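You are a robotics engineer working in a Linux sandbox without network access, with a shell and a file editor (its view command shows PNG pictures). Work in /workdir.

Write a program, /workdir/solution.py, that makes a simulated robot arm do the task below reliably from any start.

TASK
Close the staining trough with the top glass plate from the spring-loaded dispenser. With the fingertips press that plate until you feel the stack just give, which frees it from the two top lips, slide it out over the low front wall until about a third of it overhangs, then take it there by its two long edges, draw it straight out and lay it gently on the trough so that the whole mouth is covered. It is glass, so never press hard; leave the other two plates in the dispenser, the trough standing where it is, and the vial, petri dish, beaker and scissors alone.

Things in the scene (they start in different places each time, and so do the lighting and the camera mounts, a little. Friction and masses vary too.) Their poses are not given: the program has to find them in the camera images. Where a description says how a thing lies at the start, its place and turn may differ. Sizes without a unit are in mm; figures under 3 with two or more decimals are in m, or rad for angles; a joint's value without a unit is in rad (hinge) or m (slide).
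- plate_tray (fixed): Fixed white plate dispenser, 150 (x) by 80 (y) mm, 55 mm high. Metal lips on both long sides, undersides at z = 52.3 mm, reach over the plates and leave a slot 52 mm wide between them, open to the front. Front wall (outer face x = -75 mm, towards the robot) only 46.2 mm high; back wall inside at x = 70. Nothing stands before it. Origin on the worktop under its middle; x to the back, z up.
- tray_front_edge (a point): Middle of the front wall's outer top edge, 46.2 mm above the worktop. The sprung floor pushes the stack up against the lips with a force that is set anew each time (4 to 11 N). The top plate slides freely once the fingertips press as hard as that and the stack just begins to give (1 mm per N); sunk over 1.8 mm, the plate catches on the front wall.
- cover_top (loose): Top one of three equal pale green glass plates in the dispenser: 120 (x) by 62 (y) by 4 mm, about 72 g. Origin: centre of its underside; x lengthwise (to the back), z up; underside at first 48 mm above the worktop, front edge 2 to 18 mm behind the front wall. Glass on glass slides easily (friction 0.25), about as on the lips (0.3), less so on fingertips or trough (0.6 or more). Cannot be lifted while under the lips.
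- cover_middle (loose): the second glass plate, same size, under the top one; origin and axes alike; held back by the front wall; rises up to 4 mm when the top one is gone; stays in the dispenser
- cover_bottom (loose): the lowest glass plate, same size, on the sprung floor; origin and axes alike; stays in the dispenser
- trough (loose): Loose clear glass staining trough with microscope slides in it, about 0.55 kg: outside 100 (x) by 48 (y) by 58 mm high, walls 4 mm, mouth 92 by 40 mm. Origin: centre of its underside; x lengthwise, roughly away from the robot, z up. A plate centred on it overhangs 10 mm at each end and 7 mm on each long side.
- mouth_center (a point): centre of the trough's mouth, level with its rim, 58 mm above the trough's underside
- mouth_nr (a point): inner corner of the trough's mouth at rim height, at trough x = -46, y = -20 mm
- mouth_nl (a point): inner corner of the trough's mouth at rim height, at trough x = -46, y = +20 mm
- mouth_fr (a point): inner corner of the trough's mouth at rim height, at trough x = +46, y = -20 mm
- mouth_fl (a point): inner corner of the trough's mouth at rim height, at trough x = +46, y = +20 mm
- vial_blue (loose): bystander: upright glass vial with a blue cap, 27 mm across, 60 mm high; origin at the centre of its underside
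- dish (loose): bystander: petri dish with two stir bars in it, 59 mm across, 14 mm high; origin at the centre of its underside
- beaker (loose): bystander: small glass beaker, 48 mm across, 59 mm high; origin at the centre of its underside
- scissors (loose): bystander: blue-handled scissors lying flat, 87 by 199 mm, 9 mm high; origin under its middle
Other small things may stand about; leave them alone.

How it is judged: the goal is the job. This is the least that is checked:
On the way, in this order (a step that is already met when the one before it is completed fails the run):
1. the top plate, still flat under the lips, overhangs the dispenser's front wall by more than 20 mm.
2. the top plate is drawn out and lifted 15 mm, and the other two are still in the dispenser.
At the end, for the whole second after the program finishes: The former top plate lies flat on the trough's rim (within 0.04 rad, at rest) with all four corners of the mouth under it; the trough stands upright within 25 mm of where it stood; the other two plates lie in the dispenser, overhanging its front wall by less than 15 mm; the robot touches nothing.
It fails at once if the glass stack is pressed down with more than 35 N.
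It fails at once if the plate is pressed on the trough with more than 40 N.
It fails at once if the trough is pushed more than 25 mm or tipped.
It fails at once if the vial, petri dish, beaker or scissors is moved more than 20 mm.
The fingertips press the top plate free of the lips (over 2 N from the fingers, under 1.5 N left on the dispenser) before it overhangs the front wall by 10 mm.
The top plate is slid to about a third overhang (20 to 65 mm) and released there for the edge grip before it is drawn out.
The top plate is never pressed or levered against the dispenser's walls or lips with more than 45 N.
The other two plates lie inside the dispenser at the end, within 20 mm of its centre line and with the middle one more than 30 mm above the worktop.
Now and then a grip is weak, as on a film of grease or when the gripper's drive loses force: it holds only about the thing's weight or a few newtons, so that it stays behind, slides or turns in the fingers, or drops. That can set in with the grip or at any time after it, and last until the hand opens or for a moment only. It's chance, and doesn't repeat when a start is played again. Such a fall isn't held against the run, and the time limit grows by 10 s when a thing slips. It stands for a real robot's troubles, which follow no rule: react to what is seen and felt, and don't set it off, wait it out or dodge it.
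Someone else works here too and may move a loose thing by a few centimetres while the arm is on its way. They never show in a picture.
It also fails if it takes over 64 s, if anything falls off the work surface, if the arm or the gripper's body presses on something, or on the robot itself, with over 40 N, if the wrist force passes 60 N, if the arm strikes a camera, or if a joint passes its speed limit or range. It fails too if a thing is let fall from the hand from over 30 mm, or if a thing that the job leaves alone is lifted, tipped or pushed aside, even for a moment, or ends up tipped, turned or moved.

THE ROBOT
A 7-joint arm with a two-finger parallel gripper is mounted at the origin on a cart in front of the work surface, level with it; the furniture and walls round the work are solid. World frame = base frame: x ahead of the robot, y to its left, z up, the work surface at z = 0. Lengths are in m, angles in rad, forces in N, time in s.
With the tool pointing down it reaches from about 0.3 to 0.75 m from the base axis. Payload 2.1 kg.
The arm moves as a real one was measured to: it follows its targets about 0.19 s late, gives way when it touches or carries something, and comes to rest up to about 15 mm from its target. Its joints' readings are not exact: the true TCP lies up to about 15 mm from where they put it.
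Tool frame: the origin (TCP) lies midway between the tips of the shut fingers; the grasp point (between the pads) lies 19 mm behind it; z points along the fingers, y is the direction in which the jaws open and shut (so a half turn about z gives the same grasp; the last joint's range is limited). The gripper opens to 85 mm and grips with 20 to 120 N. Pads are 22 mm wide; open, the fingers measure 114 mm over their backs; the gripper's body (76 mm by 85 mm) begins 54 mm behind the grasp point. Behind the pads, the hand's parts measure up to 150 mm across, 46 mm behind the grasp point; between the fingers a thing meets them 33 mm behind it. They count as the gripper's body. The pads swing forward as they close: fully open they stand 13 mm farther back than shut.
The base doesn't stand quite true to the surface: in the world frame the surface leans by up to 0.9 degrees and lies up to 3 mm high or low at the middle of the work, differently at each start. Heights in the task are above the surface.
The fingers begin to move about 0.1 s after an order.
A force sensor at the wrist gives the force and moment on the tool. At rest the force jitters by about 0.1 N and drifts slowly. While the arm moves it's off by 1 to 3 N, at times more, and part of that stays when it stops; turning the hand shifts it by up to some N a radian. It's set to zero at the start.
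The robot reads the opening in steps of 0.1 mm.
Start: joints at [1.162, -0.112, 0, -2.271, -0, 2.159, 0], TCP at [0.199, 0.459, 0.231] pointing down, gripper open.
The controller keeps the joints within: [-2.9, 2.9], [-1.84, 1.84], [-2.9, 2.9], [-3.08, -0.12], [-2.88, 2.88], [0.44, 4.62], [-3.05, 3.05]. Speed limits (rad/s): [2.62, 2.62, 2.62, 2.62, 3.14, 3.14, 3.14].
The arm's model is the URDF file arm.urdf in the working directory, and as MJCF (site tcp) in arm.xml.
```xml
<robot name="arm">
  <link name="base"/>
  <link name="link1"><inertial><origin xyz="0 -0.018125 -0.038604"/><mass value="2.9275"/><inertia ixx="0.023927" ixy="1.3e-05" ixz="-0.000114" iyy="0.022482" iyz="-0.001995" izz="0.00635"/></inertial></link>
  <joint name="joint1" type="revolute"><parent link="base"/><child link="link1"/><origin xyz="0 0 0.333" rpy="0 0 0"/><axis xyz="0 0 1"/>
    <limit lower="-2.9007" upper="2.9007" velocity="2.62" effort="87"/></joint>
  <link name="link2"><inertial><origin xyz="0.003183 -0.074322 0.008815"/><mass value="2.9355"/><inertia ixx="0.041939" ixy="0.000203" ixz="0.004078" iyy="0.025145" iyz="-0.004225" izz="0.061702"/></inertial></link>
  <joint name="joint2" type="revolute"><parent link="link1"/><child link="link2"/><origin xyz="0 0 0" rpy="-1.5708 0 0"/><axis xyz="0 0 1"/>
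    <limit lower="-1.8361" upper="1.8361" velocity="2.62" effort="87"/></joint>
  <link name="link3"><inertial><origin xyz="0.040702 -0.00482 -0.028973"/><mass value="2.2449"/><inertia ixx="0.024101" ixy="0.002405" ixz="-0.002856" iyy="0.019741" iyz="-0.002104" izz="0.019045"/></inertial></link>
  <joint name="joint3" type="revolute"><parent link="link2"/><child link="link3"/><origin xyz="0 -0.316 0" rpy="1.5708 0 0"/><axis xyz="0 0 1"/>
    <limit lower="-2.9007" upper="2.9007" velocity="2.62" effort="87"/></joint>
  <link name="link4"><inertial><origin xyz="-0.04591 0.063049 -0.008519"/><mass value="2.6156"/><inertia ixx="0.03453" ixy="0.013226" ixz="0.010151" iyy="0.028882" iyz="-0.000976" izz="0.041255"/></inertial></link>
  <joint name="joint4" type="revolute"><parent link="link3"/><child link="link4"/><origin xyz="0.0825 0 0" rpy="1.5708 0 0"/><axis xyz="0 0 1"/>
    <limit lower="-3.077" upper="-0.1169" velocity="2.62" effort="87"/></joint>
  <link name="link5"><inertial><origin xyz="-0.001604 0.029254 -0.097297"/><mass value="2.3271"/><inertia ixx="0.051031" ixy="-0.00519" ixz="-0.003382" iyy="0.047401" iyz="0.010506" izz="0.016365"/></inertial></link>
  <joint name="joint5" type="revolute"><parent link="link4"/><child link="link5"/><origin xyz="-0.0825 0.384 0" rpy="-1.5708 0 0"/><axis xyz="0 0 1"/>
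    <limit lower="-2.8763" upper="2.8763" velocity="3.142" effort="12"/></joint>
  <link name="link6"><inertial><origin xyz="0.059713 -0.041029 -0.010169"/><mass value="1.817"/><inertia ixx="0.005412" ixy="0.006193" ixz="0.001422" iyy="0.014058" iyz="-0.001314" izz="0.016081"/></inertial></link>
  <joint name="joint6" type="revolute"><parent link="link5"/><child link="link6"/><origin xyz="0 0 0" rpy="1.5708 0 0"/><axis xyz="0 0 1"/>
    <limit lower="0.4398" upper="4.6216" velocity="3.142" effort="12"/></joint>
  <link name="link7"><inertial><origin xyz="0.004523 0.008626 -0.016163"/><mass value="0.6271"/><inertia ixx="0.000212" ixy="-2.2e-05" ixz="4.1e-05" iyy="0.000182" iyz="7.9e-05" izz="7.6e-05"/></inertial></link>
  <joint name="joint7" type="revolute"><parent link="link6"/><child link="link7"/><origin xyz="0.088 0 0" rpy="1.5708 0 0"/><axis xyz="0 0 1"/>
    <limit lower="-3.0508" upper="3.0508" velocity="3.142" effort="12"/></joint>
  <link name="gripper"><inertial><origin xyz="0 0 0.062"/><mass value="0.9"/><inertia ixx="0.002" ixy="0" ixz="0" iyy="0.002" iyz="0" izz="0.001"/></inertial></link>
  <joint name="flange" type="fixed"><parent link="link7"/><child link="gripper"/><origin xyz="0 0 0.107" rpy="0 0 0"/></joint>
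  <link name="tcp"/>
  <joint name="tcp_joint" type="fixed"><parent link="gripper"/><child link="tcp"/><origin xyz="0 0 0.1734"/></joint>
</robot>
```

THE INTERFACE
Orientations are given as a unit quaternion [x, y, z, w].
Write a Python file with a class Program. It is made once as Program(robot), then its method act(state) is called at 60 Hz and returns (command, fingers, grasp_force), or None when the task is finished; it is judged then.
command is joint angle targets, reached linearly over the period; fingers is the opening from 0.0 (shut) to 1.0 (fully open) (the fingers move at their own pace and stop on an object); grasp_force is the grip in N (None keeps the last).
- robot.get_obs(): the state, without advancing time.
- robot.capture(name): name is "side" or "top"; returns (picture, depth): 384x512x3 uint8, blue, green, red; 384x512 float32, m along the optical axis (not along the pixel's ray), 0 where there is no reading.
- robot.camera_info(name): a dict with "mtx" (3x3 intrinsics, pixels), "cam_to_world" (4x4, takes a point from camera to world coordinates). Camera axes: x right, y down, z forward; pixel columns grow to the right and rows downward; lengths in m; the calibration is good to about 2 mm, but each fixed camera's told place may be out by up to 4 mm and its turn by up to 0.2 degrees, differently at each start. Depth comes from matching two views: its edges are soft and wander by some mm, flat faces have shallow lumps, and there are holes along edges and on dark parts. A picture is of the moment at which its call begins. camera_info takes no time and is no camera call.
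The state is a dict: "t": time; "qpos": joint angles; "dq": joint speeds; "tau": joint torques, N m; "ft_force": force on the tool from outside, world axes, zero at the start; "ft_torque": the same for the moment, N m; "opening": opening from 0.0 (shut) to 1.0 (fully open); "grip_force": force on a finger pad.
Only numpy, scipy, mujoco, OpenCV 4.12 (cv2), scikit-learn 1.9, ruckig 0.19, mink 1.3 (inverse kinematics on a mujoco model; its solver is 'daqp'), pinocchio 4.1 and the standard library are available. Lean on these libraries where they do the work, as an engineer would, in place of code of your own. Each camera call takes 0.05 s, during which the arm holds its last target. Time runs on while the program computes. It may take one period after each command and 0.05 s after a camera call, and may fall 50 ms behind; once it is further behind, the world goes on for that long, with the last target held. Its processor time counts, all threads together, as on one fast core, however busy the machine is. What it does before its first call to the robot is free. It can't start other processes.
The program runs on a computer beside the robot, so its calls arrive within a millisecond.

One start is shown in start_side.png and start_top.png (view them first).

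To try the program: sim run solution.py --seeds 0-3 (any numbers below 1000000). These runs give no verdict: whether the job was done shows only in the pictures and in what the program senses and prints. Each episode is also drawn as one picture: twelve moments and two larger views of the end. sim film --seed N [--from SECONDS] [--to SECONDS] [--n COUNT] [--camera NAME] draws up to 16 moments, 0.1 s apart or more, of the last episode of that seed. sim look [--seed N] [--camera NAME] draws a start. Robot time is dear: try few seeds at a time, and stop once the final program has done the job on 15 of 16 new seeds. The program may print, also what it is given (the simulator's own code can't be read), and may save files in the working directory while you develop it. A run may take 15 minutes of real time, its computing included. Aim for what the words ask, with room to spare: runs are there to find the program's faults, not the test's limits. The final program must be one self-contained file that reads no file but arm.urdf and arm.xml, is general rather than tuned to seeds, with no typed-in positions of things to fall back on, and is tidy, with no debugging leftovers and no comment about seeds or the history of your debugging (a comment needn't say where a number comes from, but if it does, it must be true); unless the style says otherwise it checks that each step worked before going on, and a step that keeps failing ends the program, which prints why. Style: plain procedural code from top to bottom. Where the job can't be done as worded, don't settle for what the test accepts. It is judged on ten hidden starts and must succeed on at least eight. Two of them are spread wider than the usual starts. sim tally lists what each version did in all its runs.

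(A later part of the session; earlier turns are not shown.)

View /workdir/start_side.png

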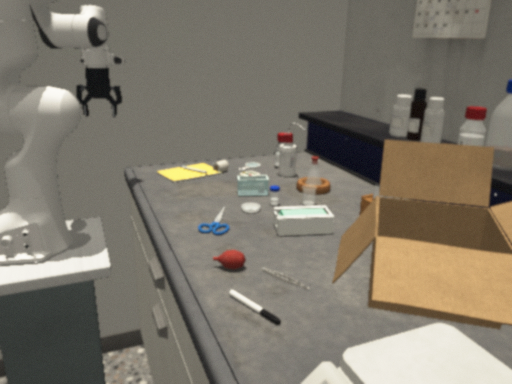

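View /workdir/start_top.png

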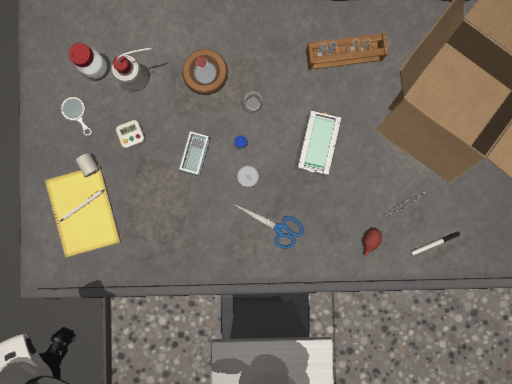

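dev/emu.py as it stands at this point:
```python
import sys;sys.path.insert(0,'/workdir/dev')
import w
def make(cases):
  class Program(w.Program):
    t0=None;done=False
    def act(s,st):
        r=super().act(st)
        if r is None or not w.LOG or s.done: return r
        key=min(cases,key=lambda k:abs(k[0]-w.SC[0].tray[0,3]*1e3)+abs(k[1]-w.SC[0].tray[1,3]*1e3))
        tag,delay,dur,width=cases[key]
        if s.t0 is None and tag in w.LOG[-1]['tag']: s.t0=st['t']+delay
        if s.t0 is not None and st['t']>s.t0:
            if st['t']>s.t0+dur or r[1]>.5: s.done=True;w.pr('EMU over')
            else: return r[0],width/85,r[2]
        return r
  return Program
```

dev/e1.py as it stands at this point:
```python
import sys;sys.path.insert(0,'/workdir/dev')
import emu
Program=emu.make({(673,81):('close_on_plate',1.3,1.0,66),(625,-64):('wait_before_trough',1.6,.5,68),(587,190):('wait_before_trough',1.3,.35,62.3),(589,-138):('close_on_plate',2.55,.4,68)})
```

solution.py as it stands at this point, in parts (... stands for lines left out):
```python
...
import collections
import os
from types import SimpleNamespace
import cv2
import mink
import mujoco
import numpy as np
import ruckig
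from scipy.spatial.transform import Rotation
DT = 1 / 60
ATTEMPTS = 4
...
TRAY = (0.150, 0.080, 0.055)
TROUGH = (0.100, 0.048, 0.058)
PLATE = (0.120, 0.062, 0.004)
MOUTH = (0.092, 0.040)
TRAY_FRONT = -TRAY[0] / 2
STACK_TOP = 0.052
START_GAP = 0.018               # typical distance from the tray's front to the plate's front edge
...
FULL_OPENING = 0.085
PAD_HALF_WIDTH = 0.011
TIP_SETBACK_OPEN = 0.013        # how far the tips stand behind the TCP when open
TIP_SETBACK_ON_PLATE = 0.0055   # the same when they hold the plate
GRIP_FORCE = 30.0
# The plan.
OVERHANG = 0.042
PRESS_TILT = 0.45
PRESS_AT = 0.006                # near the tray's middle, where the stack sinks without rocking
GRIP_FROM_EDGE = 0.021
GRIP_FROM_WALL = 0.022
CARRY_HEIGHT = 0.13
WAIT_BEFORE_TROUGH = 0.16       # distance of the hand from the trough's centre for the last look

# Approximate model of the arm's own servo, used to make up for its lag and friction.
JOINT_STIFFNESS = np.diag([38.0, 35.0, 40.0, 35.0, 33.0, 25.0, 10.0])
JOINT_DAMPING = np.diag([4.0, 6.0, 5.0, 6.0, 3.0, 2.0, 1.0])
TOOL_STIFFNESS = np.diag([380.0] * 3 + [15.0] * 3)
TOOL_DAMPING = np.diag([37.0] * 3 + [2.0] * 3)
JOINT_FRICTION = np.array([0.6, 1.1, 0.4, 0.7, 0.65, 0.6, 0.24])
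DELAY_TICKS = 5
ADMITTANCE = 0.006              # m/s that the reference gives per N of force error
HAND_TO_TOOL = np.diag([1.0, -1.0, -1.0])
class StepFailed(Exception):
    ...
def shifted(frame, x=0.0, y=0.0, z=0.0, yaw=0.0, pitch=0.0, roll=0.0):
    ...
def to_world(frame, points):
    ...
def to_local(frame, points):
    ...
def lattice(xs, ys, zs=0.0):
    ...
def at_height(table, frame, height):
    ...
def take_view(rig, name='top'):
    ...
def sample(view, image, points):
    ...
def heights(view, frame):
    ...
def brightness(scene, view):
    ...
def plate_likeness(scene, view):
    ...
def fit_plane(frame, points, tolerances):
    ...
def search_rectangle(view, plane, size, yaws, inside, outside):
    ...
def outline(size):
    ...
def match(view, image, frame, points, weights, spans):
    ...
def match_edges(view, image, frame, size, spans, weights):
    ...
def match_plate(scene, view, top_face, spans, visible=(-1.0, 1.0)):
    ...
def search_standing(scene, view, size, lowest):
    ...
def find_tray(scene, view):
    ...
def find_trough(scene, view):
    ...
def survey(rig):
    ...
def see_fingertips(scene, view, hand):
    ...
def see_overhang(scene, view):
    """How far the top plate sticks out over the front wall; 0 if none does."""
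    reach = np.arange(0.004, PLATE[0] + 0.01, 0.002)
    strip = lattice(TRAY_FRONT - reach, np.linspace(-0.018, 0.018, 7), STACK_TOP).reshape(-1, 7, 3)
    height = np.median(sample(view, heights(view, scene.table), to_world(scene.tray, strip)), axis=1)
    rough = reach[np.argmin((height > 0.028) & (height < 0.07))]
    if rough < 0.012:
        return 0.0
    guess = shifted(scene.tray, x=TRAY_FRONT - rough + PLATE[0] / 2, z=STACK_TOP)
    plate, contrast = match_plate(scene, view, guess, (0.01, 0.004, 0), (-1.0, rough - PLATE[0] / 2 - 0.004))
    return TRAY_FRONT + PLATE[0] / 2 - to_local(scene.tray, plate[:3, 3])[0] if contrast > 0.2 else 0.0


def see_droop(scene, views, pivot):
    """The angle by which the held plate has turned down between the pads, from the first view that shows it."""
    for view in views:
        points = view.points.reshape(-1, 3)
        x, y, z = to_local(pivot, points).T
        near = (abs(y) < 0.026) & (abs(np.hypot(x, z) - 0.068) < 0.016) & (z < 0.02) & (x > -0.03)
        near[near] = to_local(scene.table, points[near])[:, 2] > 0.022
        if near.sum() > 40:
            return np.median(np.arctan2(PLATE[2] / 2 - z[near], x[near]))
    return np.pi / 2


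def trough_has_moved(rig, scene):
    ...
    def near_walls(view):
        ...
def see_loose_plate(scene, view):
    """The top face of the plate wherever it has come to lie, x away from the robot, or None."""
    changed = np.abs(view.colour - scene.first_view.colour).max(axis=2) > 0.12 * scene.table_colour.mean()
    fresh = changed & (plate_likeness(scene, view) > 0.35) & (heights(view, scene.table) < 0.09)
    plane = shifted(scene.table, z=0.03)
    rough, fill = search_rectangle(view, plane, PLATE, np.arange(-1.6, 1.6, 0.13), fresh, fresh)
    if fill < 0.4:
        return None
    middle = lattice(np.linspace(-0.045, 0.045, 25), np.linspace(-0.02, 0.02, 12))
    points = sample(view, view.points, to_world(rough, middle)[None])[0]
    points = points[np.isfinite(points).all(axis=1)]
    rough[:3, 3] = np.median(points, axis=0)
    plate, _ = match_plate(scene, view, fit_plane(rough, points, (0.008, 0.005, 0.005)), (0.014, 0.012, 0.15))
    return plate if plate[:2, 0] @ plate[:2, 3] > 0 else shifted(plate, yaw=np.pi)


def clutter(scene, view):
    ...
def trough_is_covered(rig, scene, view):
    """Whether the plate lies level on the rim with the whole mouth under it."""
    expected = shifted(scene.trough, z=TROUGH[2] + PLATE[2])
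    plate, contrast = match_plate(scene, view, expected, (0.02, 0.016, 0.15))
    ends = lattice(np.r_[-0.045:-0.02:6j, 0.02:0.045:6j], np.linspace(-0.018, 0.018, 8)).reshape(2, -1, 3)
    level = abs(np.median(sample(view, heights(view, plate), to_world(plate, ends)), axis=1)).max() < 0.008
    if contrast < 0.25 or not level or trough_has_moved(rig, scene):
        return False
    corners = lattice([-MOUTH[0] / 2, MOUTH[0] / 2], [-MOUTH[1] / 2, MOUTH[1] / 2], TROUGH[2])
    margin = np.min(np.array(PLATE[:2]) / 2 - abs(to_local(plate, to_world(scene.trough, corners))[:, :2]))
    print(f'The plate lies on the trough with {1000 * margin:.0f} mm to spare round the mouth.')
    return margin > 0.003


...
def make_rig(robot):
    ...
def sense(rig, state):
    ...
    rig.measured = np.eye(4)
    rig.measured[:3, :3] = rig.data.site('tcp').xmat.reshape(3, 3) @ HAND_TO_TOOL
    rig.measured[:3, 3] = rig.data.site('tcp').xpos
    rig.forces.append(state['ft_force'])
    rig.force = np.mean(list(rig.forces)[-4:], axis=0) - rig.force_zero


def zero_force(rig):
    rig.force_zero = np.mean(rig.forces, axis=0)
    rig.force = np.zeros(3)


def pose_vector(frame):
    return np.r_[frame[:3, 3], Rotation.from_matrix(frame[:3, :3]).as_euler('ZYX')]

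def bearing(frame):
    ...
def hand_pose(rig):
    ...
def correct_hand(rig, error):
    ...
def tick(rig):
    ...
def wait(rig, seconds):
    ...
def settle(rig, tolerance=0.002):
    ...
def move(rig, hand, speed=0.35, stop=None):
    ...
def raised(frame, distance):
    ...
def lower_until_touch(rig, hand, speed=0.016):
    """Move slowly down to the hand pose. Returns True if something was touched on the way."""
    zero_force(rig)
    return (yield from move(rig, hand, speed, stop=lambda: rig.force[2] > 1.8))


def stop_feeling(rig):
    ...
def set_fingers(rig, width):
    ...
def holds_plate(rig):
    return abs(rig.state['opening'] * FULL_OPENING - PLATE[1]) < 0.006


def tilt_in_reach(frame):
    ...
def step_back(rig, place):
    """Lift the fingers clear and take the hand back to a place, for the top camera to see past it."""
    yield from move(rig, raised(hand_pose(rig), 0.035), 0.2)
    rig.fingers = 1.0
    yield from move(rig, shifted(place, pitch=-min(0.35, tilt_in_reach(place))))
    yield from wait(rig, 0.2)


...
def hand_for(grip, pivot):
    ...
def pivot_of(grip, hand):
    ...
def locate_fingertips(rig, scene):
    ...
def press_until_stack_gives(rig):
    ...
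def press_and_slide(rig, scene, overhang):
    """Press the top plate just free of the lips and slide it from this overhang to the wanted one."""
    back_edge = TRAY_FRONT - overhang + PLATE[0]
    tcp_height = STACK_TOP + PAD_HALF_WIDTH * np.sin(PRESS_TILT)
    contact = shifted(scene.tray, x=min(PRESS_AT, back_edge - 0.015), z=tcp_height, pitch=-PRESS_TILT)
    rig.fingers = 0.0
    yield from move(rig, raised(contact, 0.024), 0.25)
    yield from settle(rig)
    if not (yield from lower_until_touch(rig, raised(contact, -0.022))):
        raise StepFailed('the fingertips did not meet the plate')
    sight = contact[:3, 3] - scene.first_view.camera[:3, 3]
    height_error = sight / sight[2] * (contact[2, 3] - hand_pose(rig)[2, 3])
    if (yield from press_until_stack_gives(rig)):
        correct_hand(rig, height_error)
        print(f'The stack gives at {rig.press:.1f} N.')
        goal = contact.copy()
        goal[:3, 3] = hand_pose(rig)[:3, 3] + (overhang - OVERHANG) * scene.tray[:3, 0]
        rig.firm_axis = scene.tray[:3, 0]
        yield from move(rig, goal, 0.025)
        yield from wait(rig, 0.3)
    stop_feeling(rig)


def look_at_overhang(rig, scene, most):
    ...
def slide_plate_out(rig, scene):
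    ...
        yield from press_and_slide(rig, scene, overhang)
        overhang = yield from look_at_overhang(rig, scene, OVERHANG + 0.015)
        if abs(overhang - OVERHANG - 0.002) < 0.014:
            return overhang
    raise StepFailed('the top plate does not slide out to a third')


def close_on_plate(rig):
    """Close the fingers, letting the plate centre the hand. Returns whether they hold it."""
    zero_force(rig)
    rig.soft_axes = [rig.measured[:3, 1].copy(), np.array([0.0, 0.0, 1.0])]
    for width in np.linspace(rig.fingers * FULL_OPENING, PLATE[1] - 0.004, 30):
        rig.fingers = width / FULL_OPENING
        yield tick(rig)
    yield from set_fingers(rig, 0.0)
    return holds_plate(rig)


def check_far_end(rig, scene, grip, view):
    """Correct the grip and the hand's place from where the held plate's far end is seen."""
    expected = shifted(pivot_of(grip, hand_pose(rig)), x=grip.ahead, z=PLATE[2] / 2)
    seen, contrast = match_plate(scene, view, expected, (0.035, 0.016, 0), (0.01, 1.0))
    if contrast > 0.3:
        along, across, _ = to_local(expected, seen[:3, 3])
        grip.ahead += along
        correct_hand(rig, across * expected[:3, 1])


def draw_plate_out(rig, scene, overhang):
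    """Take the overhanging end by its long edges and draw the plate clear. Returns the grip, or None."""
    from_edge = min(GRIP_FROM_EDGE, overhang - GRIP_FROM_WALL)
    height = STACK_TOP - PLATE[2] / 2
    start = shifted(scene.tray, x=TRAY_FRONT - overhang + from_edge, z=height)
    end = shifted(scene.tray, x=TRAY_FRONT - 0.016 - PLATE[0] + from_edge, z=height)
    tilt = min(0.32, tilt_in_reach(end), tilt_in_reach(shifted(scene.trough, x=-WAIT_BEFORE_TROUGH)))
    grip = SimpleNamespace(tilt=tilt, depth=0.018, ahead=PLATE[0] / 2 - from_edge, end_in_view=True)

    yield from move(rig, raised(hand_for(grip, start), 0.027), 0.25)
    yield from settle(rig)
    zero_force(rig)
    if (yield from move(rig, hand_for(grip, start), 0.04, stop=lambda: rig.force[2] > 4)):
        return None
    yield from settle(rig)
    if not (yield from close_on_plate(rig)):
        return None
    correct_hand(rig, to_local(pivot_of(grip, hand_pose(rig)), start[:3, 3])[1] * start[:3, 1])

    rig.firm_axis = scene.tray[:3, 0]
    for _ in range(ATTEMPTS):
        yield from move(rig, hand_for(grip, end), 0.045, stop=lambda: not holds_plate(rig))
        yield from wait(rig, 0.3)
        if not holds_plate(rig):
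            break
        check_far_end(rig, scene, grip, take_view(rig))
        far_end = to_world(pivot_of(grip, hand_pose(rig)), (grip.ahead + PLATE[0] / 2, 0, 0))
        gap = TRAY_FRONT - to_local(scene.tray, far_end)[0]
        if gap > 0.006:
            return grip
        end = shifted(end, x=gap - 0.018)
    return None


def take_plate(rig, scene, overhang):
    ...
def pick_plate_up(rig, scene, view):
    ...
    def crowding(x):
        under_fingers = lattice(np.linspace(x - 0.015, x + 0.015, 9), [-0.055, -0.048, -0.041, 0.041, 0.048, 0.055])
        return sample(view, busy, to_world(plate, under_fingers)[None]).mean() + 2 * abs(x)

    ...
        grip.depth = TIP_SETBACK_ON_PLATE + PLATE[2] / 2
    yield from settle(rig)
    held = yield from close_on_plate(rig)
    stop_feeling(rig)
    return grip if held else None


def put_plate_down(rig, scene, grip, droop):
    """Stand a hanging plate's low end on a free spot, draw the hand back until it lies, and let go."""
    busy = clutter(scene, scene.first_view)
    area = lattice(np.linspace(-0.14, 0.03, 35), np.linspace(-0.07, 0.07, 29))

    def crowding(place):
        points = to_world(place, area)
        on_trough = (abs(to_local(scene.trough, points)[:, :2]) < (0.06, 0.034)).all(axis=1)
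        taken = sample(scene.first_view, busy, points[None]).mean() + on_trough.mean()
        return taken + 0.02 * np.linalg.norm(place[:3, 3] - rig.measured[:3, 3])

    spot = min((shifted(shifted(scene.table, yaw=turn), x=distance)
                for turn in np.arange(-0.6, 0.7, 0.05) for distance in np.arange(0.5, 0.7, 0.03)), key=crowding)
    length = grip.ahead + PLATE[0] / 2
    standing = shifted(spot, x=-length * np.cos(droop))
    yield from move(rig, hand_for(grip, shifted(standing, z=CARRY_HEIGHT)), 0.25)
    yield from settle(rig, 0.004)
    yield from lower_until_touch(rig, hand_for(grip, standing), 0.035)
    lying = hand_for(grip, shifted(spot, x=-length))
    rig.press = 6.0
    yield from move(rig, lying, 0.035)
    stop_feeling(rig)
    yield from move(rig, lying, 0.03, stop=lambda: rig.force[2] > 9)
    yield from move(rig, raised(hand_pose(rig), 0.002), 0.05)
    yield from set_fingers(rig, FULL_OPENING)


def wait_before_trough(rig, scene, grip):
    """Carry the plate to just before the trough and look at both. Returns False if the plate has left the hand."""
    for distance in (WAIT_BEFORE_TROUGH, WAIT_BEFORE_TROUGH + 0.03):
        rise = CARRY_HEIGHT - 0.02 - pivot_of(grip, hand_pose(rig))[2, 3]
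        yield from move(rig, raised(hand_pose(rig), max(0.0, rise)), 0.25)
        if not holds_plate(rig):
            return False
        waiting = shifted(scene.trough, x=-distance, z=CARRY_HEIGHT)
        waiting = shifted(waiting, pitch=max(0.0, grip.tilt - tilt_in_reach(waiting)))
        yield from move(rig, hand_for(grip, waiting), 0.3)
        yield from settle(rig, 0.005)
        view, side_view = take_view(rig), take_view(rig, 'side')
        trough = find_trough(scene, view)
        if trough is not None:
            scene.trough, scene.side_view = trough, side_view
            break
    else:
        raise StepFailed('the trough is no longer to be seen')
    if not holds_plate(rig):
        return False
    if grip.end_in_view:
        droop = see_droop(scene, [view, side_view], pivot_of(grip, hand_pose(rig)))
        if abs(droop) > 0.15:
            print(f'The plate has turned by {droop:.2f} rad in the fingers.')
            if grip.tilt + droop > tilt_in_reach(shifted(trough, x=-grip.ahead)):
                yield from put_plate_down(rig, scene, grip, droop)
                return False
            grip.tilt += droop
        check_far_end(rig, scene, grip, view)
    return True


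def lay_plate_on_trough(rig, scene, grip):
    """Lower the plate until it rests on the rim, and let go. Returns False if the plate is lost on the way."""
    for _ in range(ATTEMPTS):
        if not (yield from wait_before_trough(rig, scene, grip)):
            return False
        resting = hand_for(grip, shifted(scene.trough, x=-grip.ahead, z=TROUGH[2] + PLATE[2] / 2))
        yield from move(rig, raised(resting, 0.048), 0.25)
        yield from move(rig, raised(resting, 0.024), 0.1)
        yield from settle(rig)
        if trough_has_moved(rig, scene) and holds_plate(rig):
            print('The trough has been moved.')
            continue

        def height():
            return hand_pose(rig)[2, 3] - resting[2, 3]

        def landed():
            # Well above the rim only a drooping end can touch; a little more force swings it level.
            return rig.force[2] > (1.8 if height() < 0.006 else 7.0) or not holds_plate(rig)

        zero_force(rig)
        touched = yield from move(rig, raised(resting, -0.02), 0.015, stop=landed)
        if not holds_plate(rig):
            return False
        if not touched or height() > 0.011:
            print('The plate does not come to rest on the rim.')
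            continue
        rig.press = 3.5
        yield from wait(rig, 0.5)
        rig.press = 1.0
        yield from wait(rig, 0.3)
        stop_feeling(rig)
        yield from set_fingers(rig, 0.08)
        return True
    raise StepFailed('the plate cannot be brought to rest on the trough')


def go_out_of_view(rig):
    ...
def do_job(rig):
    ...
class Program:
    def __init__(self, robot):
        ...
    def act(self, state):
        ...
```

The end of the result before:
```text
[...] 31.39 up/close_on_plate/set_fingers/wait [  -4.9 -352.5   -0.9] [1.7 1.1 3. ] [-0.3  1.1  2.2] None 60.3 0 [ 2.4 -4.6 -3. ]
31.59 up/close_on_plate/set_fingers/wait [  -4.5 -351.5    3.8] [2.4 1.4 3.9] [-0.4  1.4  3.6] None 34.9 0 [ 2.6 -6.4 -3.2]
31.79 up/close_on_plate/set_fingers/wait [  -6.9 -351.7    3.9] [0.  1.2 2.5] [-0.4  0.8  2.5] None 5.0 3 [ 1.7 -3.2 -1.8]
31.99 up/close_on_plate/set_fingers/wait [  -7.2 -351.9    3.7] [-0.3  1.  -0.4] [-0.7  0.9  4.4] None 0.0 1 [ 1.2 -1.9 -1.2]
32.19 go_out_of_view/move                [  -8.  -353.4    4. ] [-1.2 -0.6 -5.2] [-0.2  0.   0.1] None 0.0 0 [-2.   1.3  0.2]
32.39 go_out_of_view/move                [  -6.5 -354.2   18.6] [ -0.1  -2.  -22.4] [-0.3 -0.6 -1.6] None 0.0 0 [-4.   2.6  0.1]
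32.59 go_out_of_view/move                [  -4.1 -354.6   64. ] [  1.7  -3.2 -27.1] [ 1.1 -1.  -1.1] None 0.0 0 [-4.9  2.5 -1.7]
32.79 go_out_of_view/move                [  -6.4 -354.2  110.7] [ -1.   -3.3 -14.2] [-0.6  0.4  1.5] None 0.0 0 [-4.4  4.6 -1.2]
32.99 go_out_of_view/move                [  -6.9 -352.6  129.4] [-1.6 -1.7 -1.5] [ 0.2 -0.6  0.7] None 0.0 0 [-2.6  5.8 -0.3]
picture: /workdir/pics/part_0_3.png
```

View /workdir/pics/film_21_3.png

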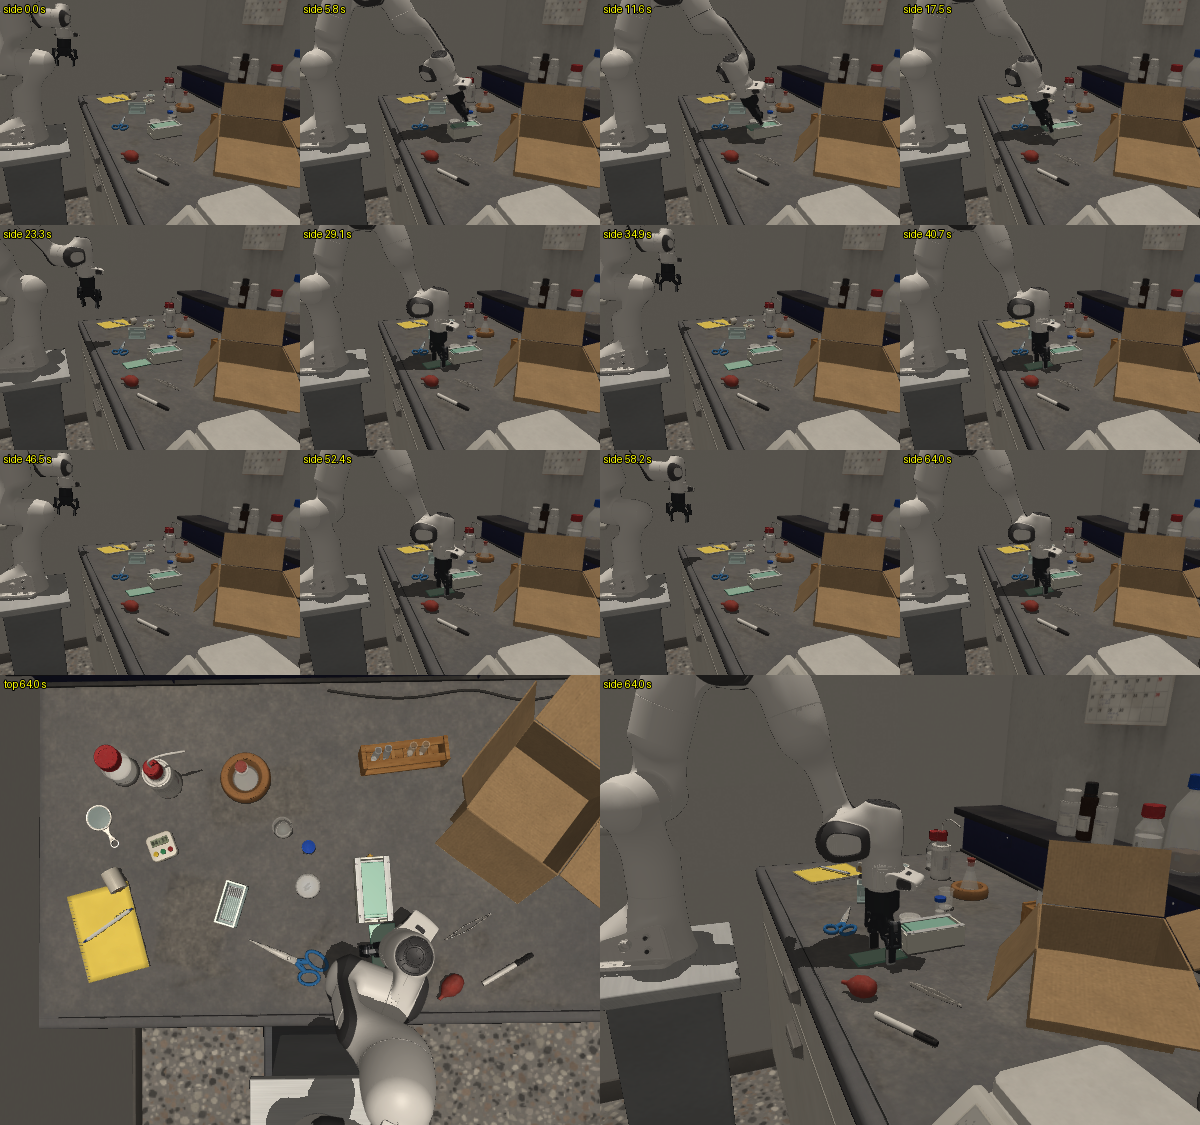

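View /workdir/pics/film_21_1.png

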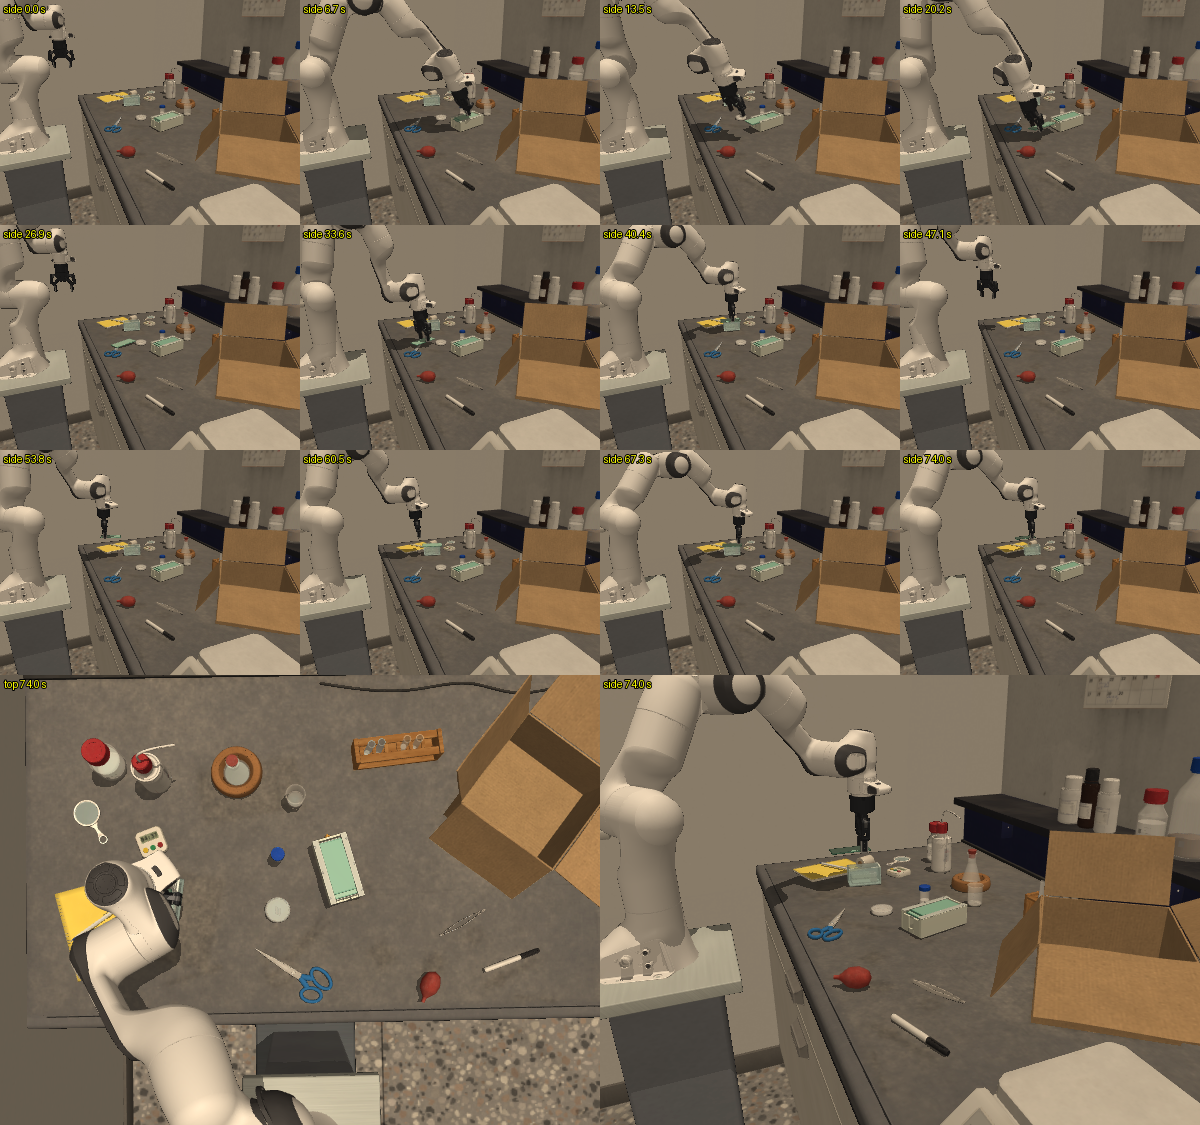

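```bash
cd /workdir; python - <<'E'
s=open('solution.py').read()
def rep(a,b):
    global s
    assert s.count(a)==1,a
    s=s.replace(a,b)
def between(a,b,new):
    global s
    i=s.index(a);j=s.index(b,i);s=s[:i]+new+s[j:]
rep("def see_droop(scene, views, pivot):","def see_droop(scene, views, pivot, length):")
rep("(abs(np.hypot(x, z) - 0.068) < 0.016)","(abs(np.hypot(x, z) / length - 0.68) < 0.17)")
rep("[0] if contrast > 0.2 else 0.0","[0] if contrast > 0.3 else 0.0")
rep("""    plate, _ = match_plate(scene, view, fit_plane(rough, points, (0.008, 0.005, 0.005)), (0.014, 0.012, 0.15))
""","""    rough = fit_plane(rough, points, (0.008, 0.005, 0.005))
    if rough[:3, 2] @ scene.table[:3, 2] > np.cos(0.075):
        rough = at_height(scene.table, rough, max(PLATE[2], to_local(scene.table, rough[:3, 3])[2]))
    plate, _ = match_plate(scene, view, rough, (0.014, 0.012, 0.15))
""")
rep("if contrast < 0.25 or not level","if contrast < 0.38 or not level")
rep("    return margin > 0.003\n","    return margin > (0.003 if rig.state['t'] < LAST_TIME_TO_ADJUST else 0.0)\n")
rep("WAIT_BEFORE_TROUGH = 0.16 ","LOOK_TILT = 0.32\nLAST_TIME_TO_ADJUST = 44.0      # later there is no time to centre a plate that only just covers the mouth\nWAIT_BEFORE_TROUGH = 0.16 ")
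rep("* FULL_OPENING - PLATE[1]) < 0.006","* FULL_OPENING - PLATE[1]) < 0.0045")
rep("min(0.35, tilt_in_reach(place))","min(LOOK_TILT, tilt_in_reach(place))")
rep("tilt = min(0.32, tilt","tilt = min(LOOK_TILT, tilt")
rep(", end_in_view=True","")
between("def close_on_plate","def check_far_end",'''def close_on_plate(rig, seconds):
    """Close the fingers, letting the plate centre the hand. Returns whether they hold it."""
    rig.soft_axes = [rig.measured[:3, 1].copy()]
    for width in np.linspace(rig.fingers * FULL_OPENING, PLATE[1] - 0.004, round(seconds / DT)):
        rig.fingers = width / FULL_OPENING
        yield tick(rig)
    yield from set_fingers(rig, 0.0)
    return holds_plate(rig)


''')
rep("""    if not (yield from close_on_plate(rig)):
""","""    zero_force(rig)
    if not (yield from close_on_plate(rig, 0.5)):
""")
rep("""    rig.firm_axis = scene.tray[:3, 0]
    for _ in""","""    rig.firm_axis, rig.soft_axes = scene.tray[:3, 0], [scene.tray[:3, 1], scene.tray[:3, 2]]
    for _ in""")
between("        return sample(view, busy, to_world(plate, under_fingers)","def put_plate_down",'''        return sample(view, busy, to_world(plate, under_fingers)[None]).mean() + 4 * abs(x + 0.02)

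    along = min(np.linspace(-0.04, 0.03, 8), key=crowding)
    grip = SimpleNamespace(tilt=0.0, depth=TIP_SETBACK_OPEN + PLATE[2] / 2 + 0.003, ahead=-along)
    pivot = shifted(plate, x=along, z=-PLATE[2] / 2)
    hand = hand_for(grip, pivot)
    yield from move(rig, raised(hand, CARRY_HEIGHT - hand[2, 3]), 0.45)
    yield from move(rig, shifted(hand, z=0.022), 0.2)
    yield from settle(rig)
    on_table = to_local(scene.table, pivot[:3, 3])[2] < 0.012
    if (yield from lower_until_touch(rig, shifted(hand, z=-0.015 if on_table else 0.0), 0.02)):
        # The tips must stay down on the support while they swing in, or they pass over the thin edge.
        rig.press = 2.5
        grip.depth = TIP_SETBACK_ON_PLATE + PLATE[2] / 2
    yield from wait(rig, 0.3)
    held = yield from close_on_plate(rig, 1.2)
    stop_feeling(rig)
    return grip if held else None


''')
rep("pitch=max(0.0, grip.tilt - tilt_in_reach(waiting)))","pitch=grip.tilt - min(LOOK_TILT, tilt_in_reach(waiting)))")
between("    if grip.end_in_view:","def lay_plate_on_trough",'''    if grip.ahead > 0.015:
        droop = see_droop(scene, [view, side_view], pivot_of(grip, hand_pose(rig)), grip.ahead + PLATE[0] / 2)
        if abs(droop) > 0.15:
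            print(f'The plate has turned by {droop:.2f} rad in the fingers.')
            grip.tilt += droop
            if grip.tilt > tilt_in_reach(shifted(trough, x=-grip.ahead)):
                yield from put_plate_down(rig, scene, grip)
                return False
    check_far_end(rig, scene, grip, view)
    return True


''')
rep("def put_plate_down(rig, scene, grip, droop):","def put_plate_down(rig, scene, grip):")
between("    length = grip.ahead + PLATE[0] / 2\n    standing","    rig.press = 6.0",'''    length = grip.ahead + PLATE[0] / 2
    droop = min(grip.tilt - 0.15, np.pi / 2)
    level = SimpleNamespace(tilt=0.15, depth=grip.depth)
    standing = shifted(spot, x=-length * np.cos(droop))
    lying = hand_for(level, shifted(spot, x=-length))
    yield from move(rig, hand_for(level, shifted(standing, z=CARRY_HEIGHT)), 0.25)
    yield from settle(rig, 0.004)
    yield from lower_until_touch(rig, hand_for(level, standing), 0.035)
''')
open('solution.py','w').write(s)
e=open('dev/emu.py').read()
e=e.replace("            if st['t']>s.t0+dur or","""            if width is None:
                if not hasattr(s,'wd'): s.wd=60.6;s.t1=None
                if s.t1 is None:
                    if st['grip_force']<2.2: s.t1=st['t'];w.pr('EMU weak',s.wd)
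                    else: s.wd+=.03 if st['grip_force']>8 else .008
                if (s.t1 and st['t']>s.t1+dur) or r[1]>.5: s.done=True;w.pr('EMU over');return r
                return r[0],s.wd/85,r[2]
            if st['t']>s.t0+dur or""")
open('dev/emu.py','w').write(e)
E
cat > dev/e1.py <<'E'
import sys;sys.path.insert(0,'/workdir/dev')
import emu
Program=emu.make({(673,81):('wait_before_trough',0.5,.25,None),(625,-64):('wait_before_trough',1.6,.5,68),(587,190):('wait_before_trough',.5,.6,None),(589,-138):('close_on_plate',2.55,.4,68)})
E
time sim run dev/e1.py --seeds 0-3 | grep -v -E 'contrast|find_tr'
```

```text
seed 0: stopped at 64.00 s: out of time (64.0 s, 1.64 s of it while the program computed)
  peaks (forces smoothed over 0.04 s; joint_speed as a share of its limit): {'wrist_N': 11.29, 'joint_speed': 0.6}
  printed:
    0.0     survey [ 673.6   81.9    4.6 -294.     3.     7.3]
    2.5     correct_hand (array([-8.5,  3.8,  0. ]), array([-8. ,  4.8,  0. ]))
    9.9     correct_hand (array([ 0.3,  0.1, -2.7]), array([-7.7,  4.9, -2.7]))
    9.9 The stack gives at 11.0 N.
    14.7     match_plate (array([0. , 1.7, 0. ]), '0.89')
    14.7 The plate overhangs by 40 mm.
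    18.3     correct_hand (array([-0.1, -0.3, -0. ]), array([-7.8,  4.6, -2.7]))
    21.0     match_plate (array([-0.,  2., -0.]), '0.93')
    21.0     correct_hand (array([0.6, 1.9, 0. ]), array([-6.7,  6.3, -2.7]))
    22.2 EMU weak 61.69800000000006
    22.5 EMU over
    23.7     see_droop 1.317
    23.7 The plate has turned by 1.32 rad in the fingers.
    31.6 Looking for the plate.
    34.6     match_plate (array([ 3.8, -2.4, -0. ]), '0.12')
    34.6     match_plate (array([ 2.5,  0.8, -0. ]), '0.58')
    34.6     see_loose_plate [ 512.3 -243.2    7.5 -405.     3.7    6.9]
    41.4 Looking for the plate.
    44.7     match_plate (array([ 3.6,  3.2, -0. ]), '0.08')
    44.7     match_plate (array([-1.9,  3.1,  0. ]), '0.59')
    44.7     see_loose_plate [ 523.5 -227.9    7.2 -501.     4.4    6.5]
    54.6     match_plate (array([-1.2, -1.7,  0. ]), '0.52')
    54.6     correct_hand (array([-0.3, -1.6, -0. ]), array([-6.6,  4.6, -2.7]))
    57.1     trough_has_moved False
    62.1     match_plate (array([ 1.2,  1.7, -0. ]), '0.82')
    62.1     trough_has_moved True
    62.1 Looking for the plate.
    /workdir/data/w_673_81.pkl
seed 1: ran (44.77 s, 1.17 s of it while the program computed)
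  peaks (forces smoothed over 0.04 s; joint_speed as a share of its limit): {'wrist_N': 9.95, 'joint_speed': 0.62}
  printed:
    0.0     survey [625.6 -65.   -4.  269.   13.    4.7]
    2.6     correct_hand (array([-13.3,  10.6,   0.2]), array([-14.4,   9.1,   0.2]))
    9.0     correct_hand (array([ 0.5, -0.5, -7.4]), array([-13.8,   8.6,  -7.2]))
    9.0 The stack gives at 8.4 N.
    13.8     match_plate (array([ 2. , -3.2,  0. ]), '0.92')
    13.8 The plate overhangs by 44 mm.
    17.4     correct_hand (array([-0. ,  0.2,  0. ]), array([-13.8,   8.8,  -7.2]))
    20.1     match_plate (array([-2. , -2.8,  0. ]), '0.87')
    20.1     correct_hand (array([ 0.7, -2.7, -0. ]), array([-12.4,   6.4,  -7.2]))
    22.2 EMU over
    23.9 Looking for the plate.
    26.6     match_plate (array([ 9.7, -6.8,  0. ]), '0.27')
    26.6     match_plate (array([-1.2,  1.5,  0. ]), '0.55')
    26.6     see_loose_plate [ 449.4   94.    10.3   78.9  -64.7 -109.1]
    35.5     see_droop -0.014
    35.5     match_plate (array([-5.2,  6.3, -0. ]), '0.62')
    35.5     correct_hand (array([ 1.1,  6.2, -0. ]), array([-7.6, 10.5, -7.2]))
    37.8     trough_has_moved False
    42.9     match_plate (array([-3.5,  3.7,  0. ]), '0.89')
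    42.9     trough_has_moved False
    42.9 The plate lies on the trough with 7 mm to spare round the mouth.
    /workdir/data/w_625_-64.pkl
seed 2: ran (55.39 s, 1.01 s of it while the program computed)
  peaks (forces smoothed over 0.04 s; joint_speed as a share of its limit): {'wrist_N': 11.96, 'joint_speed': 0.6}
  printed:
    0.0     survey [ 587.6  190.1    4.4 -246.    -0.8   12.9]
    2.4     correct_hand (array([-7.9,  3.2,  0. ]), array([-6.6,  5.5,  0. ]))
    9.2     correct_hand (array([-0. , -0. ,  0.1]), array([-6.6,  5.5,  0.1]))
    9.2 The stack gives at 8.3 N.
    13.9     match_plate (array([-0.5,  0.5, -0. ]), '0.90')
    13.9 The plate overhangs by 40 mm.
    17.5     correct_hand (array([0., 0., 0.]), array([-6.6,  5.5,  0.1]))
    20.3     match_plate (array([ 0.3,  0.8, -0. ]), '0.85')
    20.3     correct_hand (array([0.2, 0.8, 0. ]), array([-6. ,  6.1,  0.1]))
    21.5 EMU weak 61.69800000000006
    22.1 EMU over
    23.2     see_droop 1.633
    23.2 The plate has turned by 1.63 rad in the fingers.
    33.0 Looking for the plate.
    36.5     match_plate (array([-10.5,   8. ,  -0. ]), '0.26')
    36.5     match_plate (array([ 0.5, -1.7,  0. ]), '0.55')
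    36.5     see_loose_plate [ 517.7 -354.5   10.5 -168.3  128.8  -97.3]
    46.4     see_droop 0.161
    46.4 The plate has turned by 0.16 rad in the fingers.
    46.4     match_plate (array([ 0.8, -4.8,  0. ]), '0.58')
    46.4     correct_hand (array([-1.9, -4.4, -0.1]), array([-6.2,  1.3,  0. ]))
    48.8     trough_has_moved False
    53.7     match_plate (array([3.5, 6.8, 0. ]), '0.82')
    53.7     trough_has_moved False
    53.7 The plate lies on the trough with 4 mm to spare round the mouth.
    /workdir/data/w_587_190.pkl
seed 3: ran (44.31 s, 0.86 s of it while the program computed)
  peaks (forces smoothed over 0.04 s; joint_speed as a share of its limit): {'wrist_N': 10.48, 'joint_speed': 0.67}
  printed:
    0.0     survey [ 589.4 -138.2   -3.1   50.   -14.3    1.3]
    3.2     correct_hand (array([-8.5,  4. , -0.1]), array([-9.2,  1.9, -0.1]))
    9.8     correct_hand (array([ 0.3, -0.5, -4.1]), array([-8.8,  1.5, -4.2]))
    9.8 The stack gives at 10.4 N.
    14.7     match_plate (array([ 1.7, -3.2, -0. ]), '0.87')
    14.7 The plate overhangs by 40 mm.
    18.4     correct_hand (array([-0. ,  0.9,  0. ]), array([-9.1,  2.3, -4.2]))
    20.5 EMU over
    20.6 The plate did not come with the fingers.
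    22.7 The plate overhangs by 0 mm.
    22.7 Looking for the plate.
    25.5     match_plate (array([-9.5, -6.5,  0. ]), '0.24')
    25.5     match_plate (array([-1.6,  0.5, -0. ]), '0.53')
    25.5     see_loose_plate [ 447.4 -144.7   -1.1   56.   -14.4    1.2]
    35.5     see_droop 0.068
    35.5     match_plate (array([ 0.3, -1.2,  0. ]), '0.66')
    35.5     correct_hand (array([-0.4, -1.1, -0. ]), array([-10. ,   1.5,  -4.2]))
    37.7     trough_has_moved False
    42.6     match_plate (array([-4.5,  4.8, -0. ]), '0.84')
    42.6     trough_has_moved False
    42.6 The plate lies on the trough with 5 mm to spare round the mouth.
    /workdir/data/w_589_-138.pkl
seed 0 drawn, picture: /workdir/pics/film_25_0.png
seed 1 drawn, picture: /workdir/pics/film_25_1.png
seed 2 drawn, picture: /workdir/pics/film_25_2.png
seed 3 drawn, picture: /workdir/pics/film_25_3.png
4 run

real	2m20.012s
user	0m0.030s
sys	0m0.016s
```

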